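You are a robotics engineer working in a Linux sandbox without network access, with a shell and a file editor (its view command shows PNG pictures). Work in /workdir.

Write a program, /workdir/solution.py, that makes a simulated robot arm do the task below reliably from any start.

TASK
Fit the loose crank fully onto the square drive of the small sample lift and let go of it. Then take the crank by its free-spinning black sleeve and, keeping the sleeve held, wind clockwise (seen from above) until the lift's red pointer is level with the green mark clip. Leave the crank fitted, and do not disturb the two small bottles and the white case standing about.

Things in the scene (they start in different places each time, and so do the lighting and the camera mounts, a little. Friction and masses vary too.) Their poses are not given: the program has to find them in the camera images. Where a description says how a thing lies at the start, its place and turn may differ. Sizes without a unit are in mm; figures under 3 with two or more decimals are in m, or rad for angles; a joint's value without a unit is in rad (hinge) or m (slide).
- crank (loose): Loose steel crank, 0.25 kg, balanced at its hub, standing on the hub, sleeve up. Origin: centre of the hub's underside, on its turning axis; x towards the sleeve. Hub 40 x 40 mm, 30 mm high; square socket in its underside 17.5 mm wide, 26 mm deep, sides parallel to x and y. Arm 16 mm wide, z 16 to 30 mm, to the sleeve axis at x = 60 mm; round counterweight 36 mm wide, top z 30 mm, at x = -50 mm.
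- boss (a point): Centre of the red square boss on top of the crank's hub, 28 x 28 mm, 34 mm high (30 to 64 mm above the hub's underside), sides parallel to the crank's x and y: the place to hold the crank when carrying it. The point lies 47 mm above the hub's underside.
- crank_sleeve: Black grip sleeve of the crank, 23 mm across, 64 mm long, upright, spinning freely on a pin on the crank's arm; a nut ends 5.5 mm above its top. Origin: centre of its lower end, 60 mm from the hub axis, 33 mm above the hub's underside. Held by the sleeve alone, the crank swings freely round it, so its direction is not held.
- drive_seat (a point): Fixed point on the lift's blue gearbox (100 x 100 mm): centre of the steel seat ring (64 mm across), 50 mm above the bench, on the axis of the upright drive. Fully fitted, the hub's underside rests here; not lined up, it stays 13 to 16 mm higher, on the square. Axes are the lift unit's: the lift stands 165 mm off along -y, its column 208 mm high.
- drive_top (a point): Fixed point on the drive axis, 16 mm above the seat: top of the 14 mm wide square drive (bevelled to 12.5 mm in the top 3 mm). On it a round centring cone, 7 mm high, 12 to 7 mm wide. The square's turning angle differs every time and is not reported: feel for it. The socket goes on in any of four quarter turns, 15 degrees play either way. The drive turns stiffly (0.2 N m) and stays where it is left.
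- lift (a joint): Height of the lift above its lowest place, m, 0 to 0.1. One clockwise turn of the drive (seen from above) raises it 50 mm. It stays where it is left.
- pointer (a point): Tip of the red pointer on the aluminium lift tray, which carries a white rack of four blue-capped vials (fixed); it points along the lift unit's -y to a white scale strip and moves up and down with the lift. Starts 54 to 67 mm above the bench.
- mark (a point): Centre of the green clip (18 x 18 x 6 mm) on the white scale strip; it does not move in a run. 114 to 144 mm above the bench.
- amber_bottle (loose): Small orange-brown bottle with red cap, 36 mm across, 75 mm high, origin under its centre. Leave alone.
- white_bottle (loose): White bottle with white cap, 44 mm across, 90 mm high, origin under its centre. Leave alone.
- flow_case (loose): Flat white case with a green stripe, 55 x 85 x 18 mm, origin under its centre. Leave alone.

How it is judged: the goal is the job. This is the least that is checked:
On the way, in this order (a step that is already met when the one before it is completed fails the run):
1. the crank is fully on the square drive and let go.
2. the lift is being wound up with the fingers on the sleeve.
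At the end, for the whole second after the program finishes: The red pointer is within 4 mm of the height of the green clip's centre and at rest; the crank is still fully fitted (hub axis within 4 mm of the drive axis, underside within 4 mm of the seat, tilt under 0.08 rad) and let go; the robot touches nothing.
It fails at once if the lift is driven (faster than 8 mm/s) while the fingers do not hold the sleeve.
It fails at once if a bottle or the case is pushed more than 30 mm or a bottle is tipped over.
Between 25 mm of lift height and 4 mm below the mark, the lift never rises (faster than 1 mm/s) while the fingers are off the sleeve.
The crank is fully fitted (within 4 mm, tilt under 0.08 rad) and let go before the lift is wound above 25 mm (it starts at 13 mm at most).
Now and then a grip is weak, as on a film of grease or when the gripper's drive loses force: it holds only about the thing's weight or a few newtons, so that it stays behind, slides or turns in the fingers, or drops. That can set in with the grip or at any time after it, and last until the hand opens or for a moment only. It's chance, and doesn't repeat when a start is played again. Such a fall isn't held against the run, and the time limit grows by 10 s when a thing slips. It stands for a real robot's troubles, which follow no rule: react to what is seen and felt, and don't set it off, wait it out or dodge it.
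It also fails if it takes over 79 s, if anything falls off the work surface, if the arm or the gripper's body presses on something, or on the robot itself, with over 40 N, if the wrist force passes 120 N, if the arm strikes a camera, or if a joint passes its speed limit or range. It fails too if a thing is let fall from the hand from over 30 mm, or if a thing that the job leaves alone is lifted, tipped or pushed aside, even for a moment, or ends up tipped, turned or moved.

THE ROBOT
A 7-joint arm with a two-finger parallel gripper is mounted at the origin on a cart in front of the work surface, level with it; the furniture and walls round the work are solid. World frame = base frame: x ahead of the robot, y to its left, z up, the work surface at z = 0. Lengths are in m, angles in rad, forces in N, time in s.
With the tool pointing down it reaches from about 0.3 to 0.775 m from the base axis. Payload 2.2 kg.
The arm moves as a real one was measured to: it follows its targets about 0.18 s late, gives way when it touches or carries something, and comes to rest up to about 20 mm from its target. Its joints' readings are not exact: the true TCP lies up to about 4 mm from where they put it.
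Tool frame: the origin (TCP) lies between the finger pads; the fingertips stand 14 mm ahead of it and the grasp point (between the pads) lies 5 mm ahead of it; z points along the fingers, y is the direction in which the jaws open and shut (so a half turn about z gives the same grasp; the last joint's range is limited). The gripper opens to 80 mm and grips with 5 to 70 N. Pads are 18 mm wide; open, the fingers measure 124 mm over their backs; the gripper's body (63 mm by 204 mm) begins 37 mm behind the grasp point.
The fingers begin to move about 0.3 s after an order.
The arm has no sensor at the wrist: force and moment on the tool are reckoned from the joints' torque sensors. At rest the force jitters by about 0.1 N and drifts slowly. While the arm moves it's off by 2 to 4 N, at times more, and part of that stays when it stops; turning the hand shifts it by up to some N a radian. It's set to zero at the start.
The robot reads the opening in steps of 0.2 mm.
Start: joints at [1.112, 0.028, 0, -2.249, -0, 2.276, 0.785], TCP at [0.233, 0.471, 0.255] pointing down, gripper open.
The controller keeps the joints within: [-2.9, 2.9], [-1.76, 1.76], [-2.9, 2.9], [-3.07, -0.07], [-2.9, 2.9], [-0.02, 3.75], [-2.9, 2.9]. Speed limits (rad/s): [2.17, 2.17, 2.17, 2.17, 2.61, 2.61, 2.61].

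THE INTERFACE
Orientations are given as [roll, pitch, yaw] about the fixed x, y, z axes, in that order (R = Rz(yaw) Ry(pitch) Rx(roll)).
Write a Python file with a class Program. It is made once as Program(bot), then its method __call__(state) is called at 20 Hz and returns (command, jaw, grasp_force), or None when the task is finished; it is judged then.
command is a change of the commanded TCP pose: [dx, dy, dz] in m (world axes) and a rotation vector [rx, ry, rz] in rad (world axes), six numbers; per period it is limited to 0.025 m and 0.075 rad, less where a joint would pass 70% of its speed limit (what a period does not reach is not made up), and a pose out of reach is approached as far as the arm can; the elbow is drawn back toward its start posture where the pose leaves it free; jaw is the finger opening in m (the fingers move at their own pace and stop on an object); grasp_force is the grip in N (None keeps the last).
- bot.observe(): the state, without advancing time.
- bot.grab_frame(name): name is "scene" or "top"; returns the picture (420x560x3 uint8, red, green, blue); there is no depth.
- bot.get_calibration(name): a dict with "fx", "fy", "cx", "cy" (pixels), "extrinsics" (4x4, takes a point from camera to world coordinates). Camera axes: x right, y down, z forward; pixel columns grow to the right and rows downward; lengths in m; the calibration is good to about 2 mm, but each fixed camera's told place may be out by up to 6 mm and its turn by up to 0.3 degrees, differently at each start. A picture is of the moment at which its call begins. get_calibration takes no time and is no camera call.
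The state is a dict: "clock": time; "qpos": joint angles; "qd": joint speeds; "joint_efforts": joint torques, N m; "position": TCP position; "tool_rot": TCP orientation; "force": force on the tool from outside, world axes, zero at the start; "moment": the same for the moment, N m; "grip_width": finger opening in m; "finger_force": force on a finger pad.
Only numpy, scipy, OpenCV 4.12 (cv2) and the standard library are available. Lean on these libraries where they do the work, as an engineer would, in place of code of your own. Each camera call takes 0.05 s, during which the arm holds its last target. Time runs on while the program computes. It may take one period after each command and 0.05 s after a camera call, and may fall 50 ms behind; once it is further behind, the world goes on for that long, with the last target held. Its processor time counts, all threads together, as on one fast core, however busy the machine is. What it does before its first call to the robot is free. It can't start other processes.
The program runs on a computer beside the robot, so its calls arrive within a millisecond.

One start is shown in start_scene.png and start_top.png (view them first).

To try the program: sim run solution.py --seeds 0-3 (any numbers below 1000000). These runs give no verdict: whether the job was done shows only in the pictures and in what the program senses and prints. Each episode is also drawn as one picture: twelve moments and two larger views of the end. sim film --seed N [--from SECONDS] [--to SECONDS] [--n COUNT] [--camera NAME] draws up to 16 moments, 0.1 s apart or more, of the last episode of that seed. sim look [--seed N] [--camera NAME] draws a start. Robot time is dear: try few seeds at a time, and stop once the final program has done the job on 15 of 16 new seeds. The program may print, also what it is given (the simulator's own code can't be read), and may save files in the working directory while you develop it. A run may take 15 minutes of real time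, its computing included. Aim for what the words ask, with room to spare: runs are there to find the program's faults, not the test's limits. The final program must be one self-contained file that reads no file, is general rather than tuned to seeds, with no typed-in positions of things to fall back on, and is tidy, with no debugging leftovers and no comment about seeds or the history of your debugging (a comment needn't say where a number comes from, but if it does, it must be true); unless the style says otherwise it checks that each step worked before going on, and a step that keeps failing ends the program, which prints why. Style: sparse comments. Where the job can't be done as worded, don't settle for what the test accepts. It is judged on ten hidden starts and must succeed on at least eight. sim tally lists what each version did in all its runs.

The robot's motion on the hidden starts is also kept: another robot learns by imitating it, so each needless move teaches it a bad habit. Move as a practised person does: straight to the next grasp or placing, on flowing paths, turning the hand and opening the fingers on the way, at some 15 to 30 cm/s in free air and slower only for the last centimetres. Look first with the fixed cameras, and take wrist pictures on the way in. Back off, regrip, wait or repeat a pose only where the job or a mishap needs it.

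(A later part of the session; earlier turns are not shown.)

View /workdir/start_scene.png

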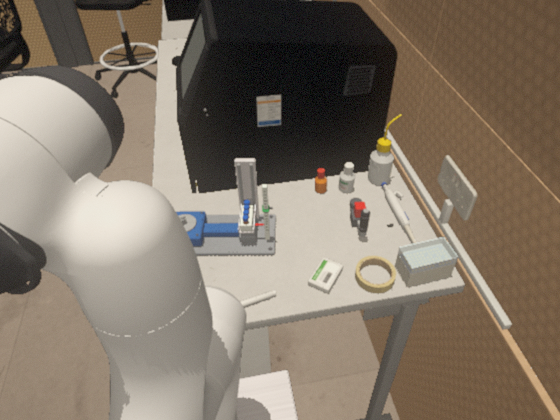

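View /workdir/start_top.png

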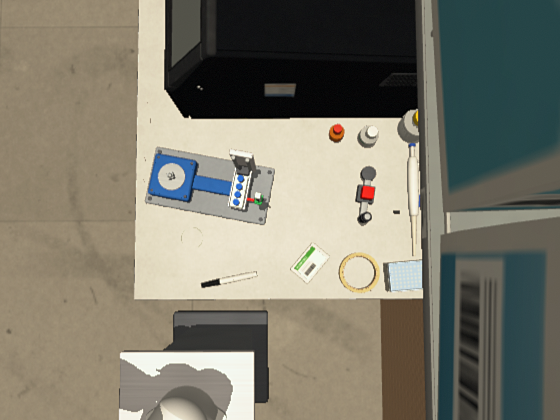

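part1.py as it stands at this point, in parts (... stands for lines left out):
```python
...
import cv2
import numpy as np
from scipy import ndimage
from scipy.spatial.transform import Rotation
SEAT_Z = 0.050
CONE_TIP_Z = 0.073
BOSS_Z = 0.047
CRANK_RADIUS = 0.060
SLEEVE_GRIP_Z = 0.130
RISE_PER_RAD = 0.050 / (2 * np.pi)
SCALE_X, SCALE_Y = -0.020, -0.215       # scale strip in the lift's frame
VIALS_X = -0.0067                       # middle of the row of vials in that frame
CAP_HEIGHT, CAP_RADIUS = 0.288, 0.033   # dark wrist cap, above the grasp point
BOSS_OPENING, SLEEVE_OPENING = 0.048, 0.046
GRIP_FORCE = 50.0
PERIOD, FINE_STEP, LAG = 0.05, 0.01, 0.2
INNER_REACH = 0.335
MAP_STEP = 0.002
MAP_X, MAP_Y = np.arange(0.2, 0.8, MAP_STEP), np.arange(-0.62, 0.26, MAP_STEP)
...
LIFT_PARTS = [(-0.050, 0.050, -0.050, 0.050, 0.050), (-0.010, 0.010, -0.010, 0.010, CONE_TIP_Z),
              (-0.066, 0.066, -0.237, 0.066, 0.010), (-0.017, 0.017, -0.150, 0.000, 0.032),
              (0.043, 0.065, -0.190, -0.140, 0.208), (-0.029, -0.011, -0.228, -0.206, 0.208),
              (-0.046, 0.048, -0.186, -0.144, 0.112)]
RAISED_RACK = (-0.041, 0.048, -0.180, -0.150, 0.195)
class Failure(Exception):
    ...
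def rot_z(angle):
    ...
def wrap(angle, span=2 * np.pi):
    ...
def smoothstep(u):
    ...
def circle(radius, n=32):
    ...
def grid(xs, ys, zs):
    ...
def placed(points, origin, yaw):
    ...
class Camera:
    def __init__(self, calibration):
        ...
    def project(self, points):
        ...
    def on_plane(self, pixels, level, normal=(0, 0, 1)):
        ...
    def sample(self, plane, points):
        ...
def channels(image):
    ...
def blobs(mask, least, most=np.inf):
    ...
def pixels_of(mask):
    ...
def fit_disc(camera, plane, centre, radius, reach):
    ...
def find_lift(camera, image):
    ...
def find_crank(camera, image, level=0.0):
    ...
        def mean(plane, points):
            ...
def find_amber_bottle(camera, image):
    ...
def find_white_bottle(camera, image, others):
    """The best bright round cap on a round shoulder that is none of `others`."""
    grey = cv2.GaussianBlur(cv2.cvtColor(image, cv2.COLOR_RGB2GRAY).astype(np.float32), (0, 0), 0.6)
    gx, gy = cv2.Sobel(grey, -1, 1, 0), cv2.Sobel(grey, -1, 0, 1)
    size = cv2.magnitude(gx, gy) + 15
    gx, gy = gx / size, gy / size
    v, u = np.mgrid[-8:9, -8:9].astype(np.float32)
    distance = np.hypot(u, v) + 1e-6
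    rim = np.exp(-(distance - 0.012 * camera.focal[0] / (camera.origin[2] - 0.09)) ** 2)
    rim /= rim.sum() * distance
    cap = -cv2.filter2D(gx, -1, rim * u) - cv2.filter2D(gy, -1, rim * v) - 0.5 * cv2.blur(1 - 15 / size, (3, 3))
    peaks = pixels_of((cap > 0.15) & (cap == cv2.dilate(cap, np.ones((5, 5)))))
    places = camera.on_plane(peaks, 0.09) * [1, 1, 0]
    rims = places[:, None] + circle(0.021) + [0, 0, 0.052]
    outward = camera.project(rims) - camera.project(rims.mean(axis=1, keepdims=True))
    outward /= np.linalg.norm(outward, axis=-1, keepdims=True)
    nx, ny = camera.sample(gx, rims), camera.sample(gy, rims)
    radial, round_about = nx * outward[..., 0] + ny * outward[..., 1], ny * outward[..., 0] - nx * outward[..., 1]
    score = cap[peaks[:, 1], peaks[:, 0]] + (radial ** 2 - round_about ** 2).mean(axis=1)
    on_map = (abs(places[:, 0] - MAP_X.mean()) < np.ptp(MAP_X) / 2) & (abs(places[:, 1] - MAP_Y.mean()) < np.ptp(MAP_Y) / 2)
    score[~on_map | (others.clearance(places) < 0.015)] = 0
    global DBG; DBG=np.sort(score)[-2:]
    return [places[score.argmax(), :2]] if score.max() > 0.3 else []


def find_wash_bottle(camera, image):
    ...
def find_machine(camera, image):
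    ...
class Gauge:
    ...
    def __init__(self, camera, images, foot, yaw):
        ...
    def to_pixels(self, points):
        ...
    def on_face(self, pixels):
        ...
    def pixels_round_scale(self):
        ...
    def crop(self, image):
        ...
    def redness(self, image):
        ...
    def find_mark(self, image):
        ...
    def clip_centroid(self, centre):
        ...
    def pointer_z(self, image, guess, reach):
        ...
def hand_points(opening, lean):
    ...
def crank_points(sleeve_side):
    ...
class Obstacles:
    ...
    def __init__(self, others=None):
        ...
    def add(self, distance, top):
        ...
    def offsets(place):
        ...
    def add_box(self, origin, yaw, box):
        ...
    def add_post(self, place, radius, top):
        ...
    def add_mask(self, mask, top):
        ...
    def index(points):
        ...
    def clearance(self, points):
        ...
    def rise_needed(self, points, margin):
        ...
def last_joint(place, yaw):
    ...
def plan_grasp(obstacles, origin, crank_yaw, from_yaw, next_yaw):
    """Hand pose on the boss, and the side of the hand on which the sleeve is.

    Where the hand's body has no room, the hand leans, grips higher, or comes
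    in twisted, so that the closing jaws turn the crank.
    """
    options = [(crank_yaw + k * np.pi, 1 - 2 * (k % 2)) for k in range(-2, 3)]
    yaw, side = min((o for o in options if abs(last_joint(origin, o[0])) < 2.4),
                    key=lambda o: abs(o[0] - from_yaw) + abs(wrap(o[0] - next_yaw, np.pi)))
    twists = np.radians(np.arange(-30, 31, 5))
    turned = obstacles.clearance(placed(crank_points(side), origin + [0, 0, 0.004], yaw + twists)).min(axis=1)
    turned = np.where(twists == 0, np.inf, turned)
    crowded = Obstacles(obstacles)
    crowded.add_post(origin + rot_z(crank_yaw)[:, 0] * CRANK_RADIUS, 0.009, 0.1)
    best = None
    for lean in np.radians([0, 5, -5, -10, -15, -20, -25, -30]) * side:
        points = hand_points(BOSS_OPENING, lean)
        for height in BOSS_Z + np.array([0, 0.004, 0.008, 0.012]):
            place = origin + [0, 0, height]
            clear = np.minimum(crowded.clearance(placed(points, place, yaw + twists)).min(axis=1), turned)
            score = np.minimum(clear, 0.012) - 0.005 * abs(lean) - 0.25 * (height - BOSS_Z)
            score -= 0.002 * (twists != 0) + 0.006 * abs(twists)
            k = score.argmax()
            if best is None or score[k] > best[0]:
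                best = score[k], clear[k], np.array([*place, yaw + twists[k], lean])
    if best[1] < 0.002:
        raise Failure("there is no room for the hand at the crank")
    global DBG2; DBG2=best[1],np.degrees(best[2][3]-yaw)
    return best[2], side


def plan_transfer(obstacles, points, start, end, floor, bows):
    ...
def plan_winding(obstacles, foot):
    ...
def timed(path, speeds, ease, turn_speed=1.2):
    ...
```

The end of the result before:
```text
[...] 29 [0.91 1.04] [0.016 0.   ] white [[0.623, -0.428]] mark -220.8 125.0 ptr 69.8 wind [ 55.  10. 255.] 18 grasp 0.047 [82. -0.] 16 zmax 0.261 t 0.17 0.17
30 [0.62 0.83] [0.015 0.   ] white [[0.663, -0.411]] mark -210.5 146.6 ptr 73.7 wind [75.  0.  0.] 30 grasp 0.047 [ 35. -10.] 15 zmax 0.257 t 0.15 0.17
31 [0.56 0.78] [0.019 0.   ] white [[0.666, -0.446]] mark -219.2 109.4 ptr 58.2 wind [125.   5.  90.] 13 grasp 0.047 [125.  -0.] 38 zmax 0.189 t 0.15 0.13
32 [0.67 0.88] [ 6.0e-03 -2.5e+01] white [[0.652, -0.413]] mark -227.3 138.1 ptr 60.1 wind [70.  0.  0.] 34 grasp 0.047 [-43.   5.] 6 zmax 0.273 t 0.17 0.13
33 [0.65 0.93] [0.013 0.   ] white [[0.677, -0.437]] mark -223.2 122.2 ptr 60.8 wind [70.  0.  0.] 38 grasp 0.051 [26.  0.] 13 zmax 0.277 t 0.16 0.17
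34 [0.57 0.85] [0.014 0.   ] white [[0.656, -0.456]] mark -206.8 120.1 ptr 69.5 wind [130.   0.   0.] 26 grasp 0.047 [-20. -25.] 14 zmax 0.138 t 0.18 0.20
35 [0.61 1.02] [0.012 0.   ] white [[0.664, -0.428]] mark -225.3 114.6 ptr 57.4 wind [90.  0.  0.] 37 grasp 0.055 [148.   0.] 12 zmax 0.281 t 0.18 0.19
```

```bash
cd /workdir; python3 - <<'E'
s=open('part1.py').read()
s=s.replace("""    global DBG; DBG=np.sort(score)[-2:]
    return [places[score.argmax(), :2]] if score.max() > 0.3 else []""","""    return places[score > max(0.3, score.max() - 0.12), :2]""").replace('"""The best bright round cap on a round shoulder that is none of `others`."""','"""The likeliest places of a bright round cap on a round shoulder, apart from `others`."""')
s=s.replace("    global DBG2; DBG2=best[1],np.degrees(best[2][3]-yaw)\n","")
open('part1.py','w').write(s)
E
cat > part2.py <<'E'


# ---------------------------------------------------------------- moving

def hand_rotation(pose):
    return Rotation.from_euler("xyz", [np.pi, pose[4], pose[3]])


def raised(pose, z):
    return np.array([pose[0], pose[1], z, pose[3], pose[4]])


class Servo:
    """Turns wanted hand poses into commands, and works off the arm's sag and friction."""

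    def __init__(self, state):
        self.shift = np.zeros(3)        # camera world minus robot world
        self.seen_shift = np.zeros(3)
        self.bias = np.zeros(6)
        self.stiff = np.ones(6)         # 0 for an axis that is left to give way
        self.pose, self.clock = np.array([0, 0, 0, state["tool_rot"][2], 0]), -np.inf
        self.sense(state)
        self.wanted = self.pose.copy()
        self.times, self.history = [self.clock], [self.wanted.copy()]
        self.sent = np.array(state["position"]), self.rotation

    def sense(self, state):
        self.rotation = Rotation.from_euler("xyz", state["tool_rot"])
        self.place = state["position"] + self.rotation.apply([0, 0, 0.005])
        yaw = self.pose[3] + wrap(state["tool_rot"][2] - self.pose[3])
        pose = np.array([*(self.place + self.shift), yaw, state["tool_rot"][1]])
        self.step = np.clip(state["clock"] - self.clock, PERIOD, 1e3)
        self.velocity = (pose - self.pose) / self.step
        self.pose, self.clock = pose, state["clock"]

    def command(self):
        self.shift += np.clip(self.seen_shift - self.shift, -0.001, 0.001)
        goal = self.wanted - [*self.shift, 0, 0]
        self.times, self.history = self.times[-10:] + [self.clock], self.history[-10:] + [goal]
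        due = np.array([np.interp(self.clock - LAG, self.times, column) for column in np.transpose(self.history)])
        error = np.r_[due[:3] - self.place, (hand_rotation(due) * self.rotation.inv()).as_rotvec()] * self.stiff
        pace = np.linalg.norm((goal - due) * [1, 1, 1, 0.1, 0.1]) / LAG
        rate = np.repeat([3.5, 2.0], 3) / (1 + (pace / 0.12) ** 2)
        limit = np.repeat([0.025, 0.1], 3)
        self.bias = np.clip(self.bias + rate * error * PERIOD, -limit, limit)
        extra = self.bias + 0.25 * error
        rotation = Rotation.from_rotvec(extra[3:]) * hand_rotation(goal)
        position = goal[:3] + extra[:3] - hand_rotation(goal).apply([0, 0, 0.005])
        move, turn = position - self.sent[0], (rotation * self.sent[1].inv()).as_rotvec()
        move *= min(1, 0.024 / (np.linalg.norm(move) + 1e-9))
        turn *= min(1, 0.072 / (np.linalg.norm(turn) + 1e-9))
        self.sent = self.sent[0] + move, Rotation.from_rotvec(turn) * self.sent[1]
        return np.r_[move, turn]


class Slipped(Exception):
    pass


class Program:
    def __init__(self, bot):
        cv2.setNumThreads(1)
        self.bot = bot
        self.top, self.scene = Camera(bot.get_calibration("top")), Camera(bot.get_calibration("scene"))
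        self.state = bot.observe()
        self.arm = Servo(self.state)
        self.jaw, self.held_width = 0.08, None
        self.steps = self.job()

    def __call__(self, state):
        self.state = state
        self.arm.sense(state)
        try:
            next(self.steps)
        except StopIteration:
            return None
        except Failure as failure:
            print("Stopped:", failure)
            return None
        return self.arm.command(), self.jaw, GRIP_FORCE

    def job(self):
        crank = self.survey()
        yield
        for _ in range(5):
            try:
                yield from self.pick(*crank)
                yield from self.carry()
                yield from self.insert()
                break
            except Slipped:
                print("The crank slipped.")
                crank = yield from self.find_crank_again(crank)
        else:
            raise Failure("the crank keeps slipping")
        yield from self.let_go(BOSS_OPENING)
        for _ in range(5):
            try:
                yield from self.take_sleeve()
                yield from self.wind()
                break
            except Slipped:
                print("The sleeve slipped.")
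                yield from self.let_go(SLEEVE_OPENING)
        else:
            raise Failure("the sleeve keeps slipping")
        yield from self.let_go(SLEEVE_OPENING)
        yield from self.follow([raised(self.arm.wanted, SLEEVE_GRIP_Z + 0.07)], 0.18, 0.4)
        yield from self.pause(LAG)

    # ------------------------------------------------------------ small moves

    def tick(self):
        yield
        if self.held_width and abs(self.state["grip_width"] - self.held_width) > 0.003:
            self.held_width = None
            raise Slipped

    def pause(self, seconds):
        end = self.arm.clock + seconds
        while self.arm.clock < end - 1e-6:
            yield from self.tick()

    def until(self, done, seconds):
        end = self.arm.clock + seconds
        while not done() and self.arm.clock < end:
            yield from self.tick()
        return done()

    def follow(self, path, speeds, ease, sight_below=None):
        """Move along a path; on its last descent, sight the wrist once at each height of `sight_below`."""
        poses = timed(np.vstack([self.arm.wanted, path]), speeds, ease)
        heights = list(sight_below or [])
        k = 0
        while k < len(poses) - 1:
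            k = min(k + int(round(min(self.arm.step, 2 * PERIOD) / FINE_STEP)), len(poses) - 1)
            self.arm.wanted = poses[k].copy()
            if heights and self.arm.pose[2] < heights[0] and np.linalg.norm(self.arm.pose[:2] - poses[-1, :2]) < 0.08:
                heights.pop(0)
                self.sight_wrist()
            yield from self.tick()

    def arrive(self, tolerance, seconds):
        return (yield from self.until(lambda: np.all(abs(self.arm.pose - self.arm.wanted)[:3] < tolerance), seconds))

    def sight_wrist(self):
        """Tie the top camera to the arm by the dark cap on the wrist."""
        image = self.bot.grab_frame("top")
        cap = self.arm.place - self.arm.rotation.apply([0, 0, CAP_HEIGHT])
        seen, contrast = fit_disc(self.top, np.log(image[..., 1] + np.float32(30)), cap, CAP_RADIUS, 0.018)
        if contrast > 0.25:
            self.arm.seen_shift = seen - cap

    def close_on(self, width):
        self.jaw = 0.0
        yield from self.pause(0.3)
        last = np.inf
        for _ in range(25):
            now = self.state["grip_width"]
            if abs(now - last) < 0.0003 and (self.state["finger_force"] > 2 or now < 0.01):
                break
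            last = now
            yield from self.tick()
        if abs(self.state["grip_width"] - width) > 0.003:
            raise Slipped
        self.held_width = width

    def let_go(self, opening):
        self.held_width, self.jaw = None, opening
        self.arm.wanted = np.r_[self.arm.pose[:4], self.arm.wanted[4]]
        if not (yield from self.until(lambda: self.state["grip_width"] > opening - 0.008, 2.0)):
            raise Failure("the fingers do not open")
        self.arm.stiff[:] = 1

    # ------------------------------------------------------------ the job's steps

    def survey(self):
        top_image = self.bot.grab_frame("top")
        scene_images = [self.bot.grab_frame("scene") for _ in range(3)]
        self.foot, self.lift_yaw = find_lift(self.top, top_image)
        crank = find_crank(self.top, top_image)
        if crank is None:
            raise Failure("the crank is not in sight")
        self.gauge = Gauge(self.scene, scene_images, self.foot, self.lift_yaw)
        self.obstacles = things = Obstacles()
        for part in LIFT_PARTS:
            things.add_box(self.foot, self.lift_yaw, part)
        things.add_mask(find_machine(self.top, top_image), 0.6)
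        for place in find_wash_bottle(self.scene, scene_images[0]):
            things.add_post(place, 0.040, 0.208)
        for place in find_amber_bottle(self.top, top_image):
            things.add_post(place, 0.019, 0.055)
            things.add_post(place, 0.011, 0.075)
        known = Obstacles(things)
        known.add_box(*crank, (-0.068, 0.072, -0.02, 0.02, 0.112))
        for place in find_white_bottle(self.top, top_image, known):
            things.add_post(place, 0.023, 0.075)
            things.add_post(place, 0.014, 0.090)
        wound = Obstacles(things)
        wound.add_box(self.foot, self.lift_yaw, RAISED_RACK)
        self.winding_yaw, room = plan_winding(wound, self.foot)
        if room < -0.004:
            raise Failure("there is no room for the hand to wind")
        return crank

    def pick(self, origin, yaw):
        arm = self.arm
        grasp, self.sleeve_side = plan_grasp(self.obstacles, origin, yaw, arm.wanted[3], self.winding_yaw[0])
        above = raised(grasp, origin[2] + 0.135)
        self.jaw = BOSS_OPENING
        path = []
        if np.linalg.norm(grasp[:2] - arm.wanted[:2]) > 0.01:
            path = list(plan_transfer(self.obstacles, hand_points(BOSS_OPENING, grasp[4]), arm.wanted, above,
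                                      [max(arm.wanted[2], above[2]), above[2]], [(0, 0)])[1:])
        near = raised(grasp, grasp[2] + 0.030)
        speeds = [0.29] * (len(path) - 1) + [0.2] * bool(path) + [0.13, 0.07]
        yield from self.follow(path + [near, grasp], speeds, 0.6, [0.3, origin[2] + 0.125])
        yield from self.arrive([0.003, 0.003, 0.004], 1.0)
        arm.stiff[:3] = 0
        yield from self.close_on(0.028)
        self.grip_height = arm.pose[2] - origin[2]
        arm.stiff[:] = 1

    def carry(self):
        arm, height = self.arm, self.grip_height
        start = arm.wanted
        yaw = start[3] + wrap(self.winding_yaw[0] + 0.3 - start[3], np.pi)
        yaw += np.pi * (last_joint(self.foot, yaw - 1.4) > 2.6) - np.pi * (last_joint(self.foot, yaw + 0.3) < -2.5)
        above = np.array([*self.foot[:2], CONE_TIP_Z + 0.022 + height, yaw, start[4]])
        points = np.vstack([hand_points(0.028, start[4]), crank_points(self.sleeve_side) - [0, 0, height]])
        bows = [(a, b) for a in (0, 0.07, 0.14, 0.21) for b in (0, 0.07, 0.14, 0.21)]
        path = plan_transfer(self.obstacles, points, start, above, [height + 0.045] * 2, bows)[1:]
        path = np.vstack([path, raised(above, CONE_TIP_Z + 0.006 + height)])
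        speeds = np.r_[0.15, np.full(len(path) - 3, 0.24), 0.15, 0.05]
        yield from self.follow(path, speeds, 0.55, [above[2] + 0.06])
        self.sight_wrist()
        yield from self.tick()
        yield from self.arrive([0.0012, 0.0012, 1], 1.5)

    def insert(self):
        """Press lightly, and turn until the socket drops over the square."""
        arm = self.arm
        seated_z = SEAT_Z + self.grip_height
        arm.stiff[2] = 0
        start, turned, resting = arm.clock, 0.0, 0
        while arm.clock < start + 8:
            above = arm.pose[2] - seated_z
            if above < 0.020:
                arm.stiff[:] = 0
            arm.wanted[2] = max(arm.wanted[2] - 0.002, arm.pose[2] - 0.010)
            resting = resting + 1 if abs(arm.velocity[2]) < 0.006 and arm.clock > start + 0.5 else 0
            if above < 0.005 and resting >= 2:
                self.crank_angle = arm.pose[3] + (self.sleeve_side < 0) * np.pi
                self.axis = arm.pose[:2].copy()
                return
            if above > 0.009 and (resting >= 2 or turned):
                arm.wanted[3] -= 0.55 * PERIOD * (1 if turned < 1.15 else -1)
                turned += 0.55 * PERIOD
            yield from self.tick()
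        raise Failure("the crank does not go onto the square")

    def on_circle(self, angle):
        mean, sway, phase = self.winding_yaw
        yaw = mean + sway * np.sin(angle + phase)
        return np.array([*(self.axis + CRANK_RADIUS * rot_z(angle)[:2, 0]), SLEEVE_GRIP_Z, yaw, 0])

    def take_sleeve(self):
        arm = self.arm
        self.winding_yaw[0] = arm.pose[3] + wrap(self.winding_yaw[0] - arm.pose[3], np.pi)
        start, grasp = arm.wanted, self.on_circle(self.crank_angle)
        over = SLEEVE_GRIP_Z + 0.045
        self.jaw = SLEEVE_OPENING
        path = [raised(start, SLEEVE_GRIP_Z + 0.01), raised(start + 0.4 * (grasp - start), over), raised(grasp, over), grasp]
        yield from self.follow(path, np.array([0.16, 0.16, 0.16, 0.10]), 0.4)
        yield from self.arrive([0.002, 0.002, 0.003], 1.0)
        arm.stiff[:] = 0
        yield from self.close_on(0.023)

    def wind(self):
        arm, gauge = self.arm, self.gauge
        arm.stiff[3:] = 1
        first = angle = hand = self.crank_angle
        goal = first - 0.4 - (gauge.mark_z - gauge.start_z) / RISE_PER_RAD
        goals, speed, looked = [], 0.0, arm.clock
        while True:
            hand += wrap(np.arctan2(*(arm.pose[:2] - self.axis)[::-1]) - hand)
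            self.crank_angle = hand
            if first - hand > 0.9 and arm.clock > looked + 0.6:
                looked = arm.clock
                z = gauge.pointer_z(self.bot.grab_frame("scene"), gauge.mark_z - (hand - goal) * RISE_PER_RAD, 0.016)
                if z is not None:
                    goals.append(hand - (gauge.mark_z - z) / RISE_PER_RAD)
                    goal = np.median(goals[-5:])
            left = angle - (goal - 0.08)
            if left < 0.01:
                break
            step = min(arm.step, 2 * PERIOD)
            speed = min(speed + 3 * step, 2.0, np.sqrt(2 * 2.0 * left))
            angle -= min(speed * step, left)
            arm.wanted = self.on_circle(angle) - [0, 0, 0.002, 0, 0]
            yield from self.tick()
        yield from self.pause(0.3)
        self.final = gauge.pointer_z(self.bot.grab_frame("scene"), gauge.mark_z, 0.016)
        print("gap", self.final and self.final - gauge.mark_z, np.round(goals, 2), hand)
E
cat > dbg.py <<'E'


import pickle,time,sys
_P=Program
class Rec:
    def __init__(s,bot): s.b=bot; s.pics=[]; s.last=None
    def __getattr__(s,n): return getattr(s.b,n)
    def grab_frame(s,n):
        st=s.b.observe(); im=s.b.grab_frame(n); s.pics.append((st,n,im)); return im
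class Program(_P):
    def __init__(s,bot):
        s.rec=Rec(bot); super().__init__(s.rec); s.log=[]
    def __call__(s,st):
        r=super().__call__(st)
        g=s.steps; names=[]
        while g is not None and hasattr(g,'gi_code'):
            names.append(g.gi_code.co_name); g=g.gi_yieldfrom
        s.log.append(dict(st=st,pose=s.arm.pose.copy(),want=s.arm.wanted.copy(),bias=s.arm.bias.copy(),shift=s.arm.seen_shift.copy(),ph='/'.join(n for n in names[1:] if n!='tick'),jaw=s.jaw))
        if r is None:
            s.rec.grab_frame('top'); s.rec.grab_frame('scene')
            fn='/workdir/data/r%d.pk'%time.time_ns()
            pickle.dump(dict(log=s.log,pics=s.rec.pics,top=s.bot.get_calibration('top'),scene=s.bot.get_calibration('scene'),
                info={k:v for k,v in s.__dict__.items() if isinstance(v,(float,int,np.ndarray))}),open(fn,'wb'))
            print('LOG',fn)
        return r
E
cat > go.sh <<'E'
#!/bin/bash
cd /workdir; cat part1.py part2.py > solution.py; cat solution.py dbg.py > try.py
sim run try.py --seeds $1 | tee last.txt | grep -v LOG
awk '/^seed.*:.*\(/{s=$2; sub(":","",s)} /LOG/{print "mv",$2,"data/run" s ".pk"}' last.txt | sh
E
cat > show.py <<'E'
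import pickle,numpy as np,sys
np.set_printoptions(precision=1,suppress=True,linewidth=220)
d=pickle.load(open(f'data/run{sys.argv[1]}.pk','rb')); a,b,n=float(sys.argv[2]),float(sys.argv[3]),int(sys.argv[4])
K=np.array([1e3,1e3,1e3,57.3,57.3])
f=lambda v,w=6,p=1:' '.join('%*.*f'%(w,p,x) for x in v)
for l in d['log'][::n]:
    st=l['st']
    if a<=st['clock']<=b: print('%5.2f'%st['clock'],f(l['pose']*K),'|',f((l['want']-l['pose'])[:4]*K[:4],5),'|b',f(l['bias'][:3]*1e3,4,0),'|F',f(st['force'],4),'%5.2f'%st['moment'][2],'|%4.1f %2.0f'%(st['grip_width']*1e3,st['finger_force']),l['ph'][:16])
E
chmod +x go.sh; ./go.sh 1; python3 show.py 1 0 99 3
```

```text
seed 1: ran (21.45 s)
  peaks (forces smoothed over 0.04 s; joint_speed as a share of its limit): {'wrist_N': 4.8, 'joint_speed': 0.49}
  printed:
    Stopped: the crank does not go onto the square
seed 1 drawn, picture: /workdir/pics/film_38_1.png
1 run
 0.00  232.3  470.2  247.1   63.7    0.3 |   0.0   0.0   0.0   0.0 |b    0    0    0 |F  0.0  0.0  0.0  0.00 |80.6  0 
 0.35  232.3  470.2  247.1   63.7    0.3 |   1.0  -2.9  -0.4  -0.0 |b    0   -0   -0 |F -0.0  0.1  0.0  0.00 |80.6  0 pick/follow
 0.50  232.3  470.1  247.0   63.7    0.3 |   6.9 -19.9  -2.4   0.0 |b    0   -0   -0 |F -0.1  0.3  0.3  0.01 |80.6  0 pick/follow
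 0.65  234.5  465.3  243.5   63.3    0.7 |  16.6 -49.7  -3.1   0.4 |b    0   -1    0 |F -0.2  2.3  1.0  0.04 |73.8  0 pick/follow
 0.80  245.4  444.8  236.3   63.0    1.1 |  19.7 -70.0   0.4   0.5 |b    0   -2    1 |F -1.8  3.4 -0.9  0.20 |59.2  0 pick/follow
 0.95  264.2  405.6  231.6   62.7    1.3 |  15.1 -71.9   3.6  -0.1 |b    0   -3    1 |F -1.2  5.2  0.0  0.36 |48.8  0 pick/follow
 1.10  281.9  358.9  231.5   62.0    1.3 |  11.7 -66.2   3.5  -1.3 |b   -0   -4    1 |F  1.0  1.0 -0.3  0.04 |48.1  0 pick/follow
 1.25  294.4  314.3  233.0   60.6    1.2 |  13.3 -62.7   2.0  -2.9 |b   -1   -5    2 |F  0.5  2.4  1.1  0.15 |47.9  0 pick/follow
 1.40  306.0  272.0  233.7   58.3    1.1 |  15.9 -61.6   1.3  -4.4 |b   -1   -6    2 |F -0.2  0.9  1.8  0.08 |47.9  0 pick/follow
 1.55  319.6  229.9  233.6   55.1    1.0 |  16.5 -60.6   1.4  -5.6 |b   -1   -6    2 |F  0.5  2.5  0.5  0.14 |47.9  0 pick/follow
 1.70  333.8  187.5  233.5   51.0    0.8 |  16.5 -59.3   1.5  -6.5 |b   -1   -6    2 |F -0.3  1.2 -0.1  0.11 |47.9  0 pick/follow
 1.85  347.4  145.5  233.7   46.3    0.5 |  17.1 -58.5   1.3  -7.2 |b   -2   -7    2 |F -2.7  1.4 -0.8  0.23 |47.9  0 pick/follow
 2.00  360.4  104.0  234.0   41.1    0.3 |  18.2 -58.1   1.0  -7.7 |b   -2   -7    2 |F -0.7  1.8  2.4  0.18 |47.9  0 pick/follow
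 2.15  369.9   62.5  233.0   35.7    0.3 |  22.9 -57.6   2.0  -7.9 |b   -1   -7    2 |F -2.8  1.1 -1.5  0.18 |47.9  0 pick/follow
 2.30  378.6   22.4  235.0   30.0   -0.3 |  28.5 -58.7  -0.0  -8.0 |b   -1   -7    2 |F -3.6  2.3 -0.8  0.26 |47.9  0 pick/follow
 2.45  390.5  -17.9  239.1   24.4   -0.9 |  30.8 -59.5  -4.1  -7.8 |b   -0   -8    2 |F -3.5  2.5 -0.7  0.27 |47.9  0 pick/follow
 2.60  404.6  -59.6  240.3   19.1   -0.9 |  30.9 -58.9  -5.3  -7.5 |b    1   -8    2 |F -4.3  2.1 -1.2  0.23 |47.9  0 pick/follow
 2.75  419.2 -100.0  239.3   13.8   -0.8 |  30.4 -59.6  -4.3  -6.8 |b    2   -8    1 |F -4.5  1.8 -1.6  0.14 |47.9  0 pick/follow
 2.90  434.5 -140.4  238.4    9.0   -0.7 |  29.3 -60.4  -3.4  -5.8 |b    3   -9    1 |F -6.6  2.1 -0.4  0.12 |47.9  0 pick/follow
 3.05  450.3 -181.7  238.1    4.6   -1.1 |  27.7 -60.2  -3.1  -4.6 |b    3   -9    1 |F -4.5  2.0  0.6  0.11 |47.9  0 pick/follow
 3.20  465.7 -223.6  237.6    1.1   -1.4 |  26.5 -59.4  -2.7  -3.1 |b    4  -10    1 |F -5.3  1.8  0.5  0.04 |47.9  0 pick/follow
 3.35  479.3 -265.5  237.4   -1.6   -1.2 |  26.9 -58.0  -5.5  -1.4 |b    4  -10    0 |F -7.0  2.3 -0.5  0.04 |47.9  0 pick/follow
 3.50  492.9 -307.2  237.4   -3.3   -1.0 |  26.0 -53.2 -18.9  -0.1 |b    5  -10    0 |F -4.8  2.8 -1.2  0.11 |47.9  0 pick/follow
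 3.65  507.0 -345.9  231.8   -3.9   -0.9 |  23.0 -46.5 -38.3   0.6 |b    6  -10   -0 |F -5.7  1.9  0.3  0.05 |47.9  0 pick/follow
 3.85  521.2 -387.1  204.9   -4.1   -0.5 |  18.2 -32.6 -49.6   0.8 |b    6  -11   -1 |F -6.0  2.3 -0.4  0.09 |47.9  0 pick/follow
 4.00  528.4 -407.1  175.8   -4.0    0.1 |  12.8 -17.7 -45.9   0.7 |b    7  -11   -3 |F -6.4  1.8  1.0 -0.00 |47.9  0 pick/follow
 4.15  534.8 -424.8  141.0   -3.9    0.9 |   6.5  -0.2 -32.1   0.6 |b    8  -12   -4 |F -5.4  1.2  0.1  0.02 |47.9  0 pick/follow
 4.35  540.1 -430.0  103.0   -3.8    1.0 |   1.1   5.0 -18.7   0.5 |b    9  -10   -3 |F -7.6  1.7 -1.0 -0.05 |47.9  0 pick/follow
 4.50  543.3 -427.7   88.6   -3.6    0.7 |  -2.0   2.7 -18.4   0.2 |b    9   -9   -2 |F -6.3 -0.5  0.1 -0.22 |47.9  0 pick/follow
 4.65  544.7 -426.0   75.8   -3.5    0.3 |  -3.4   0.9 -16.5   0.2 |b    8   -9   -3 |F -6.6 -0.0  0.9 -0.18 |47.9  0 pick/follow
 4.80  543.7 -425.8   62.3   -3.7    0.0 |  -2.5   0.8 -11.3   0.4 |b    6   -8   -3 |F -5.4  1.6  1.3 -0.02 |47.9  0 pick/follow
 4.95  542.0 -426.3   51.1   -3.5   -0.0 |  -0.8   1.2  -3.7   0.2 |b    6   -8   -2 |F -5.3 -0.1  1.4 -0.13 |47.9  0 pick/follow
 5.10  541.4 -426.2   45.1   -3.1    0.0 |  -0.1   1.2   1.9  -0.2 |b    6   -7   -0 |F -5.2  0.4  1.8 -0.09 |47.9  0 pick/follow
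 5.25  542.0 -426.1   44.2   -2.7   -0.1 |  -0.8   1.0   2.8  -0.7 |b    6   -7    0 |F -5.4  1.0  2.6 -0.04 |47.9  0 pick/close_on/pa
 5.40  542.6 -426.3   44.1   -2.4   -0.1 |  -1.3   1.2   2.9  -0.9 |b    6   -7    0 |F -5.5  1.0  2.8 -0.06 |47.9  0 pick/close_on/pa
 5.55  542.6 -426.6   43.8   -2.5   -0.1 |  -1.3   1.5   3.2  -0.8 |b    6   -7    0 |F -5.5  1.2  2.6 -0.04 |45.9  0 pick/close_on
 5.70  542.6 -426.9   43.5   -2.8   -0.1 |  -1.4   1.9   3.5  -0.6 |b    6   -7    0 |F -6.0  0.9  2.3 -0.07 |32.2  0 pick/close_on
 5.85  542.8 -427.3   43.5   -2.9   -0.0 |  -1.5   2.3   3.7  -0.4 |b    5   -6    1 |F -7.1  1.7  4.4 -0.09 |27.7 50 carry/follow
 6.00  542.9 -427.3   43.5   -3.1   -0.0 |  -1.6   2.3   7.8  -0.3 |b    4   -5    3 |F -6.8  1.0  2.7 -0.07 |27.7 50 carry/follow
 6.15  543.1 -427.2   43.7   -3.1    0.0 |  -1.8   2.2  22.7  -0.2 |b    4   -4    5 |F -6.7  1.1 -0.7 -0.08 |27.7 50 carry/follow
 6.30  544.9 -427.7   48.2   -3.2   -0.2 |  -3.6   2.7  40.1  -0.2 |b    3   -4    7 |F -8.1  2.0 -4.1 -0.06 |27.7 50 carry/follow
 6.45  548.2 -429.7   66.0   -3.2   -0.7 |  -7.0   4.7  44.8  -0.2 |b    2   -3   10 |F -6.6  1.7 -4.5 -0.04 |27.7 50 carry/follow
 6.60  549.3 -430.4   94.7   -3.2   -0.7 |  -8.0   5.4  38.5  -0.1 |b   -0   -2   13 |F -3.7  1.1 -4.6 -0.01 |27.7 50 carry/follow
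 6.75  548.0 -429.9  124.3   -3.2   -0.7 |  -8.9   6.6  31.6  -0.1 |b   -2   -1   13 |F -5.1  0.6 -3.6 -0.08 |27.7 50 carry/follow
 6.90  545.3 -428.2  148.4   -3.3   -0.6 | -18.3  14.5  28.2  -0.1 |b   -3    0   13 |F -4.0  1.3 -4.6  0.01 |27.7 50 carry/follow
 7.05  539.5 -423.8  167.8   -3.3   -0.6 | -35.4  29.3  19.2   0.4 |b   -3    1   13 |F -1.7 -0.5 -4.3 -0.06 |27.7 50 carry/follow
 7.20  524.3 -411.9  183.0   -3.2   -0.2 | -44.7  39.6  -1.2   2.7 |b   -5    2   14 |F -3.8 -1.9 -3.2 -0.21 |27.7 50 carry/follow
 7.35  499.7 -391.1  189.9   -2.7    0.4 | -40.6  39.4 -26.4   7.8 |b   -6    3   14 |F -4.8 -1.7 -1.3 -0.21 |27.7 50 carry/follow
 7.50  474.6 -365.6  180.5    0.4    0.4 | -32.6  33.5 -36.4  13.3 |b   -7    4   13 |F -5.7  0.6 -0.8 -0.09 |27.7 50 carry/follow
 7.65  451.7 -340.2  156.4    7.6    0.4 | -23.4  26.2 -21.0  16.2 |b   -8    4   12 |F -2.9 -1.2 -2.5 -0.17 |27.7 50 carry/follow
 7.80  433.0 -319.0  134.5   17.1    0.5 | -15.0  21.3  -0.0  17.1 |b   -8    4   12 |F -2.4 -0.6 -2.6 -0.08 |27.7 50 carry/follow
 7.95  420.5 -301.9  127.7   27.4    0.3 | -10.4  19.1   6.8  17.0 |b   -8    4   13 |F -0.9 -2.8 -3.1 -0.24 |27.7 50 carry/follow
 8.10  412.5 -286.7  132.4   38.0   -0.1 |  -8.3  18.2   2.1  16.8 |b   -8    4   13 |F -0.7 -1.5 -2.4 -0.10 |27.7 50 carry/follow
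 8.25  405.6 -271.7  137.5   48.6   -0.4 |  -5.8  17.1  -3.1  16.5 |b   -8    4   13 |F -1.0  0.6 -2.7  0.09 |27.7 50 carry/follow
 8.40  399.5 -256.7  138.0   59.1   -0.5 |  -2.4  16.0  -3.5  16.2 |b   -8    3   12 |F  0.0 -0.3 -2.6 -0.02 |27.7 50 carry/follow
 8.55  394.9 -242.8  136.0   69.7   -0.6 |   0.9  16.3  -1.5  16.0 |b   -7    3   12 |F  0.4  0.2 -2.0 -0.03 |27.7 50 carry/follow
 8.70  392.4 -230.1  134.7   80.2   -0.8 |   3.9  18.4  -0.3  15.8 |b   -7    3   12 |F  0.9  0.2 -2.8 -0.07 |27.7 50 carry/follow
 8.85  391.9 -217.1  134.9   90.6   -0.8 |   7.0  21.1  -0.4  15.7 |b   -6    3   12 |F  1.3  1.8 -1.8 -0.08 |27.7 50 carry/follow
 9.00  394.0 -201.6  135.4  101.1   -0.8 |  10.3  23.2  -1.0  15.5 |b   -5    3   12 |F  1.5  2.9 -3.6 -0.12 |27.7 50 carry/follow
 9.15  398.4 -183.9  135.7  111.6   -0.8 |  16.0  26.4  -1.3  15.3 |b   -5    3   11 |F  2.7  1.4 -1.8 -0.24 |27.7 50 carry/follow
 9.30  405.7 -164.4  135.8  122.0   -0.8 |  25.9  32.2  -1.3  13.7 |b   -4    2   11 |F  1.8  5.9 -3.4 -0.29 |27.7 50 carry/follow
 9.45  415.5 -140.5  136.2  131.7   -0.6 |  39.6  34.5  -1.7   9.1 |b   -3    2   11 |F  2.2  4.1 -3.4 -0.36 |27.7 50 carry/follow
 9.60  431.0 -113.0  139.7  138.8    0.2 |  50.7  31.0  -5.2   3.3 |b   -2    2   11 |F  1.1  7.4 -2.6 -0.44 |27.7 50 carry/follow
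 9.75  455.8  -86.7  143.5  143.3    1.0 |  49.5  23.2  -8.5  -1.1 |b    0    2   10 |F  0.0  8.3 -0.7 -0.39 |27.7 50 carry/follow
 9.95  491.4  -65.0  141.9  145.0    0.7 |  25.2   9.7 -10.8  -2.8 |b    5    2    7 |F -0.2  6.4 -3.7 -0.29 |27.7 50 carry/follow
10.10  508.9  -53.6  136.9  144.6    0.4 |   8.0  -1.5 -11.6  -2.4 |b   10    1    5 |F  1.9  6.8 -2.3 -0.39 |27.7 50 carry/follow
10.25  517.6  -48.1  129.0  144.1    0.0 |  -0.7  -7.1  -6.3  -1.9 |b   10   -2    4 |F  2.8  7.2 -2.5 -0.49 |27.7 50 carry/follow
10.40  518.4  -51.7  121.5  143.5   -0.5 |  -1.5  -3.4   1.0  -1.3 |b   10   -5    4 |F  3.2  7.5 -2.1 -0.57 |27.7 50 carry/follow
10.60  516.8  -58.6  118.9  142.9   -0.5 |   0.1   3.5   3.5  -0.7 |b    9   -5    6 |F  3.6  9.0 -2.5 -0.74 |27.7 50 carry/arrive/unt
10.75  517.5  -58.7  119.3  142.9   -0.4 |  -0.7   3.5   3.1  -0.7 |b    9   -3    7 |F  3.5  8.1 -2.8 -0.65 |27.7 50 carry/arrive/unt
10.90  518.5  -55.9  119.7  142.9   -0.3 |  -1.6   0.8   2.8  -0.7 |b    8   -2    9 |F  4.1  7.4 -2.6 -0.64 |27.7 50 carry/arrive/unt
11.05  518.7  -54.2  119.6  142.9   -0.3 |  -1.9  -1.0   2.8  -0.7 |b    7   -2   10 |F  4.1  7.5 -3.1 -0.64 |27.7 50 carry/arrive/unt
11.20  518.8  -55.1  120.0  142.8   -0.1 |  -2.0  -0.0   2.4  -0.6 |b    6   -2   12 |F  4.0  7.6 -3.2 -0.64 |27.7 50 carry/arrive/unt
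11.35  519.2  -57.0  121.5  142.6    0.0 |  -2.3   1.8   1.0  -0.4 |b    5   -2   13 |F  4.0  7.7 -4.0 -0.66 |27.7 50 carry/arrive/unt
11.50  519.7  -57.0  122.9  142.3    0.1 |  -2.9   1.9  -0.4  -0.1 |b    4   -1   13 |F  4.1  7.1 -3.6 -0.64 |27.7 50 carry/arrive/unt
11.65  520.1  -55.6  123.4  142.1    0.1 |  -3.2   0.5  -1.0   0.1 |b    2   -0   12 |F  4.1  6.5 -3.8 -0.60 |27.7 50 carry/arrive/unt
11.80  519.9  -54.6  123.2  142.0    0.0 |  -3.1  -0.6  -0.7   0.2 |b    0   -0   12 |F  3.9  6.2 -4.0 -0.56 |27.7 50 carry/arrive/unt
11.95  518.8  -54.6  122.5  141.8   -0.1 |  -1.9  -0.5  -0.1   0.4 |b   -1   -1   12 |F  4.4  5.9 -3.6 -0.58 |27.7 50 carry/arrive/unt
12.10  517.5  -55.1  122.1  141.6   -0.0 |  -0.6  -0.1  -3.6   0.6 |b   -1   -1   12 |F  4.7  5.8 -3.2 -0.61 |27.7 50 insert
12.25  516.6  -55.2  121.5  141.5    0.1 |   0.3   0.0  -9.0   0.7 |b   -1   -1   12 |F  4.8  6.0 -2.7 -0.62 |27.7 50 insert
12.40  514.9  -54.8  119.5  141.5    0.2 |   1.9  -0.3 -10.0   0.7 |b   -1   -1   12 |F  4.4  5.7 -2.1 -0.58 |27.7 50 insert
12.55  513.2  -54.5  117.6  141.5    0.2 |   3.6  -0.7 -10.0   0.7 |b    1   -1   12 |F  3.9  6.1 -1.0 -0.58 |27.7 50 insert
12.70  513.1  -54.4  116.2  141.6    0.2 |   3.7  -0.8 -10.0   0.6 |b    3   -1   12 |F  3.3  6.8 -0.3 -0.56 |27.7 50 insert
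12.85  513.0  -54.6  114.4  141.7    0.2 |   3.8  -0.5 -10.0   0.5 |b    5   -2   12 |F  3.0  7.1 -0.4 -0.55 |27.7 50 insert
13.00  512.9  -54.9  112.6  141.9    0.1 |   3.9  -0.3 -10.0   0.3 |b    5   -2   12 |F  3.1  6.5 -0.4 -0.53 |27.7 50 insert
13.15  512.9  -54.9  110.7  141.9    0.1 |   4.0  -0.2 -10.0   0.3 |b    5   -2   12 |F  2.7  6.5 -0.3 -0.51 |27.7 50 insert
13.30  512.9  -54.8  109.1  141.9    0.2 |   3.9  -0.3 -10.0   0.3 |b    5   -2   12 |F  1.6  7.2  3.6 -0.54 |27.7 50 insert
13.45  513.1  -55.0  109.1  141.8    0.2 |   3.8  -0.2 -10.0  -2.8 |b    5   -2   12 |F  1.9  7.0  2.5 -0.53 |27.7 50 insert
13.60  513.2  -55.3  109.1  141.2    0.1 |   3.6   0.1 -10.0  -6.9 |b    5   -2   12 |F  2.2  7.3  2.5 -0.51 |27.7 50 insert
13.75  513.6  -55.9  109.2  138.2    0.1 |   3.3   0.7 -10.0  -8.6 |b    5   -2   12 |F  2.8  8.0  0.0 -0.54 |27.7 50 insert
13.90  513.9  -56.1  109.2  133.9    0.1 |   3.0   0.9 -10.0  -9.0 |b    5   -2   12 |F  2.5  8.1 -1.6 -0.49 |27.7 50 insert
14.05  514.0  -56.2  109.2  129.3    0.1 |   2.9   1.1 -10.0  -9.1 |b    5   -2   12 |F  2.8  7.3 -0.8 -0.45 |27.7 50 insert
14.20  514.0  -56.3  109.1  124.6    0.1 |   2.8   1.1 -10.0  -9.2 |b    5   -2   12 |F  3.3  7.3 -0.9 -0.45 |27.7 50 insert
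14.35  514.0  -56.3  108.9  119.8    0.1 |   2.8   1.2 -10.0  -9.2 |b    5   -2   12 |F  2.2  6.2 -0.9 -0.28 |27.7 50 insert
14.50  513.9  -56.3  108.3  115.1   -0.0 |   3.0   1.2 -10.0  -9.2 |b    5   -2   12 |F  1.4  5.9 -2.7 -0.19 |27.7 50 insert
14.65  514.0  -56.3  107.4  110.4   -0.1 |   2.9   1.1 -10.0  -9.2 |b    5   -2   12 |F  2.5  6.1 -1.4 -0.22 |27.7 50 insert
14.80  514.3  -56.1  107.0  105.7   -0.1 |   2.5   0.9 -10.0  -9.2 |b    5   -2   12 |F  2.8  5.0 -1.3 -0.20 |27.7 50 insert
14.95  514.6  -55.9  106.7  101.0   -0.1 |   2.2   0.7 -10.0  -9.2 |b    5   -2   12 |F  2.0  5.3 -1.2 -0.05 |27.7 50 insert
15.10  514.9  -55.7  106.3   96.2   -0.2 |   1.9   0.6 -10.0  -9.2 |b    5   -2   12 |F  2.0  2.5 -0.9 -0.05 |27.7 50 insert
15.25  515.1  -55.6  105.9   91.5   -0.2 |   1.7   0.4 -10.0  -9.2 |b    5   -2   12 |F  2.5  2.7 -2.3 -0.05 |27.7 50 insert
15.40  515.3  -55.4  105.5   86.8   -0.3 |   1.5   0.2 -10.0  -9.2 |b    5   -2   12 |F  2.3  2.5 -1.9 -0.04 |27.7 50 insert
15.55  515.5  -55.2  105.4   82.1   -0.4 |   1.4   0.1 -10.0  -2.9 |b    5   -2   12 |F  2.5  1.6 -2.7 -0.03 |27.7 50 insert
15.70  515.6  -55.3  104.8   80.1   -0.4 |   1.3   0.1 -10.0   3.8 |b    5   -2   12 |F  1.7  0.5 -2.9 -0.00 |27.7 50 insert
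15.85  515.6  -55.3  104.2   81.5   -0.3 |   1.3   0.1 -10.0   7.1 |b    5   -2   12 |F  1.3  0.7 -3.1  0.03 |27.7 50 insert
16.00  515.6  -54.6  103.6   85.3   -0.4 |   1.2  -0.5 -10.0   8.1 |b    5   -2   12 |F  0.6 -0.7 -2.2  0.05 |27.7 50 insert
16.15  515.5  -55.3  103.1   89.7   -0.4 |   1.4   0.2 -10.0   8.4 |b    5   -2   12 |F  1.6 -0.2 -2.2 -0.02 |27.7 50 insert
16.30  515.3  -55.6  102.6   94.3   -0.4 |   1.5   0.4 -10.0   8.5 |b    5   -2   12 |F  1.2  1.8 -1.1 -0.03 |27.7 50 insert
16.45  515.2  -55.8  102.3   98.8   -0.3 |   1.7   0.6 -10.0   5.5 |b    5   -2   12 |F -1.1  1.9  0.8 -0.22 |27.7 50 insert
16.60  515.1  -55.9  102.2  101.8   -0.3 |   1.8   0.8 -10.0   2.5 |b    5   -2   12 |F -3.3  3.1  2.4 -0.22 |27.7 50 insert
16.75  515.0  -55.9  102.1  102.6   -0.3 |   1.8   0.8 -10.0   1.8 |b    5   -2   12 |F -3.8  2.9  2.8 -0.22 |27.7 50 insert
16.90  515.0  -55.9  102.1  102.8   -0.2 |   1.9   0.8 -10.0   1.6 |b    5   -2   12 |F -3.6  2.8  2.5 -0.23 |27.7 50 insert
17.05  515.0  -55.9  102.1  102.8   -0.2 |   1.9   0.8 -10.0   1.6 |b    5   -2   12 |F -3.7  2.8  2.7 -0.23 |27.7 50 insert
17.20  515.0  -55.9  102.1  102.8   -0.2 |   1.9   0.8 -10.0   1.6 |b    5   -2   12 |F -3.8  2.8  2.7 -0.22 |27.7 50 insert
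17.35  515.0  -55.9  102.1  102.8   -0.2 |   1.9   0.8 -10.0   1.6 |b    5   -2   12 |F -3.8  2.8  2.6 -0.22 |27.7 50 insert
17.50  515.0  -55.9  102.1  102.8   -0.2 |   1.9   0.8 -10.0   1.6 |b    5   -2   12 |F -3.7  2.8  2.6 -0.23 |27.7 50 insert
17.65  515.0  -55.9  102.1  102.8   -0.2 |   1.9   0.8 -10.0   1.6 |b    5   -2   12 |F -3.8  2.8  2.7 -0.23 |27.7 50 insert
17.80  515.0  -55.9  102.1  102.8   -0.2 |   1.9   0.8 -10.0   1.6 |b    5   -2   12 |F -3.8  2.9  2.7 -0.23 |27.7 50 insert
17.95  515.0  -55.9  102.1  102.8   -0.2 |   1.9   0.8 -10.0   1.6 |b    5   -2   12 |F -3.8  2.9  2.8 -0.22 |27.7 50 insert
18.10  515.0  -55.9  102.1  102.8   -0.2 |   1.9   0.8 -10.0   1.5 |b    5   -2   12 |F -3.8  2.9  2.8 -0.23 |27.7 50 insert
18.25  515.0  -55.9  102.1  102.8   -0.2 |   1.9   0.8 -10.0   1.5 |b    5   -2   12 |F -3.8  2.9  2.8 -0.23 |27.7 50 insert
18.40  515.0  -55.9  102.1  102.8   -0.2 |   1.9   0.8 -10.0   1.5 |b    5   -2   12 |F -3.8  2.9  2.8 -0.22 |27.7 50 insert
18.55  515.0  -55.9  102.1  102.8   -0.2 |   1.9   0.8 -10.0   1.5 |b    5   -2   12 |F -3.9  2.9  2.9 -0.21 |27.7 50 insert
18.70  515.0  -55.9  102.1  102.8   -0.2 |   1.9   0.8 -10.0   1.5 |b    5   -2   12 |F -3.8  2.9  2.9 -0.22 |27.7 50 insert
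18.85  515.0  -55.9  102.1  102.8   -0.2 |   1.9   0.8 -10.0   1.5 |b    5   -2   12 |F -3.8  2.9  2.9 -0.23 |27.7 50 insert
19.00  515.0  -55.9  102.1  102.8   -0.2 |   1.9   0.8 -10.0   1.5 |b    5   -2   12 |F -3.8  2.8  2.9 -0.22 |27.7 50 insert
19.15  515.0  -55.9  102.1  102.9   -0.2 |   1.9   0.8 -10.0   1.5 |b    5   -2   12 |F -3.8  2.8  2.9 -0.23 |27.7 50 insert
19.30  515.0  -55.9  102.1  102.9   -0.2 |   1.9   0.8 -10.0   1.5 |b    5   -2   12 |F -3.9  2.8  2.9 -0.23 |27.7 50 insert
19.45  515.0  -55.9  102.1  102.9   -0.2 |   1.9   0.8 -10.0   1.5 |b    5   -2   12 |F -3.8  2.7  2.9 -0.22 |27.7 50 insert
19.60  515.0  -55.9  102.1  102.9   -0.2 |   1.9   0.8 -10.0   1.5 |b    5   -2   12 |F -3.8  2.7  2.9 -0.24 |27.7 50 insert
19.75  515.0  -55.9  102.1  102.9   -0.2 |   1.9   0.8 -10.0   1.5 |b    5   -2   12 |F -3.9  2.7  2.9 -0.22 |27.7 50 insert
19.90  515.0  -55.9  102.1  102.9   -0.2 |   1.9   0.8 -10.0   1.5 |b    5   -2   12 |F -3.9  2.7  2.9 -0.22 |27.7 50 insert
20.05  515.0  -55.9  102.1  102.9   -0.2 |   1.9   0.8 -10.0   1.5 |b    5   -2   12 |F -3.9  2.7  2.9 -0.21 |27.7 50
```

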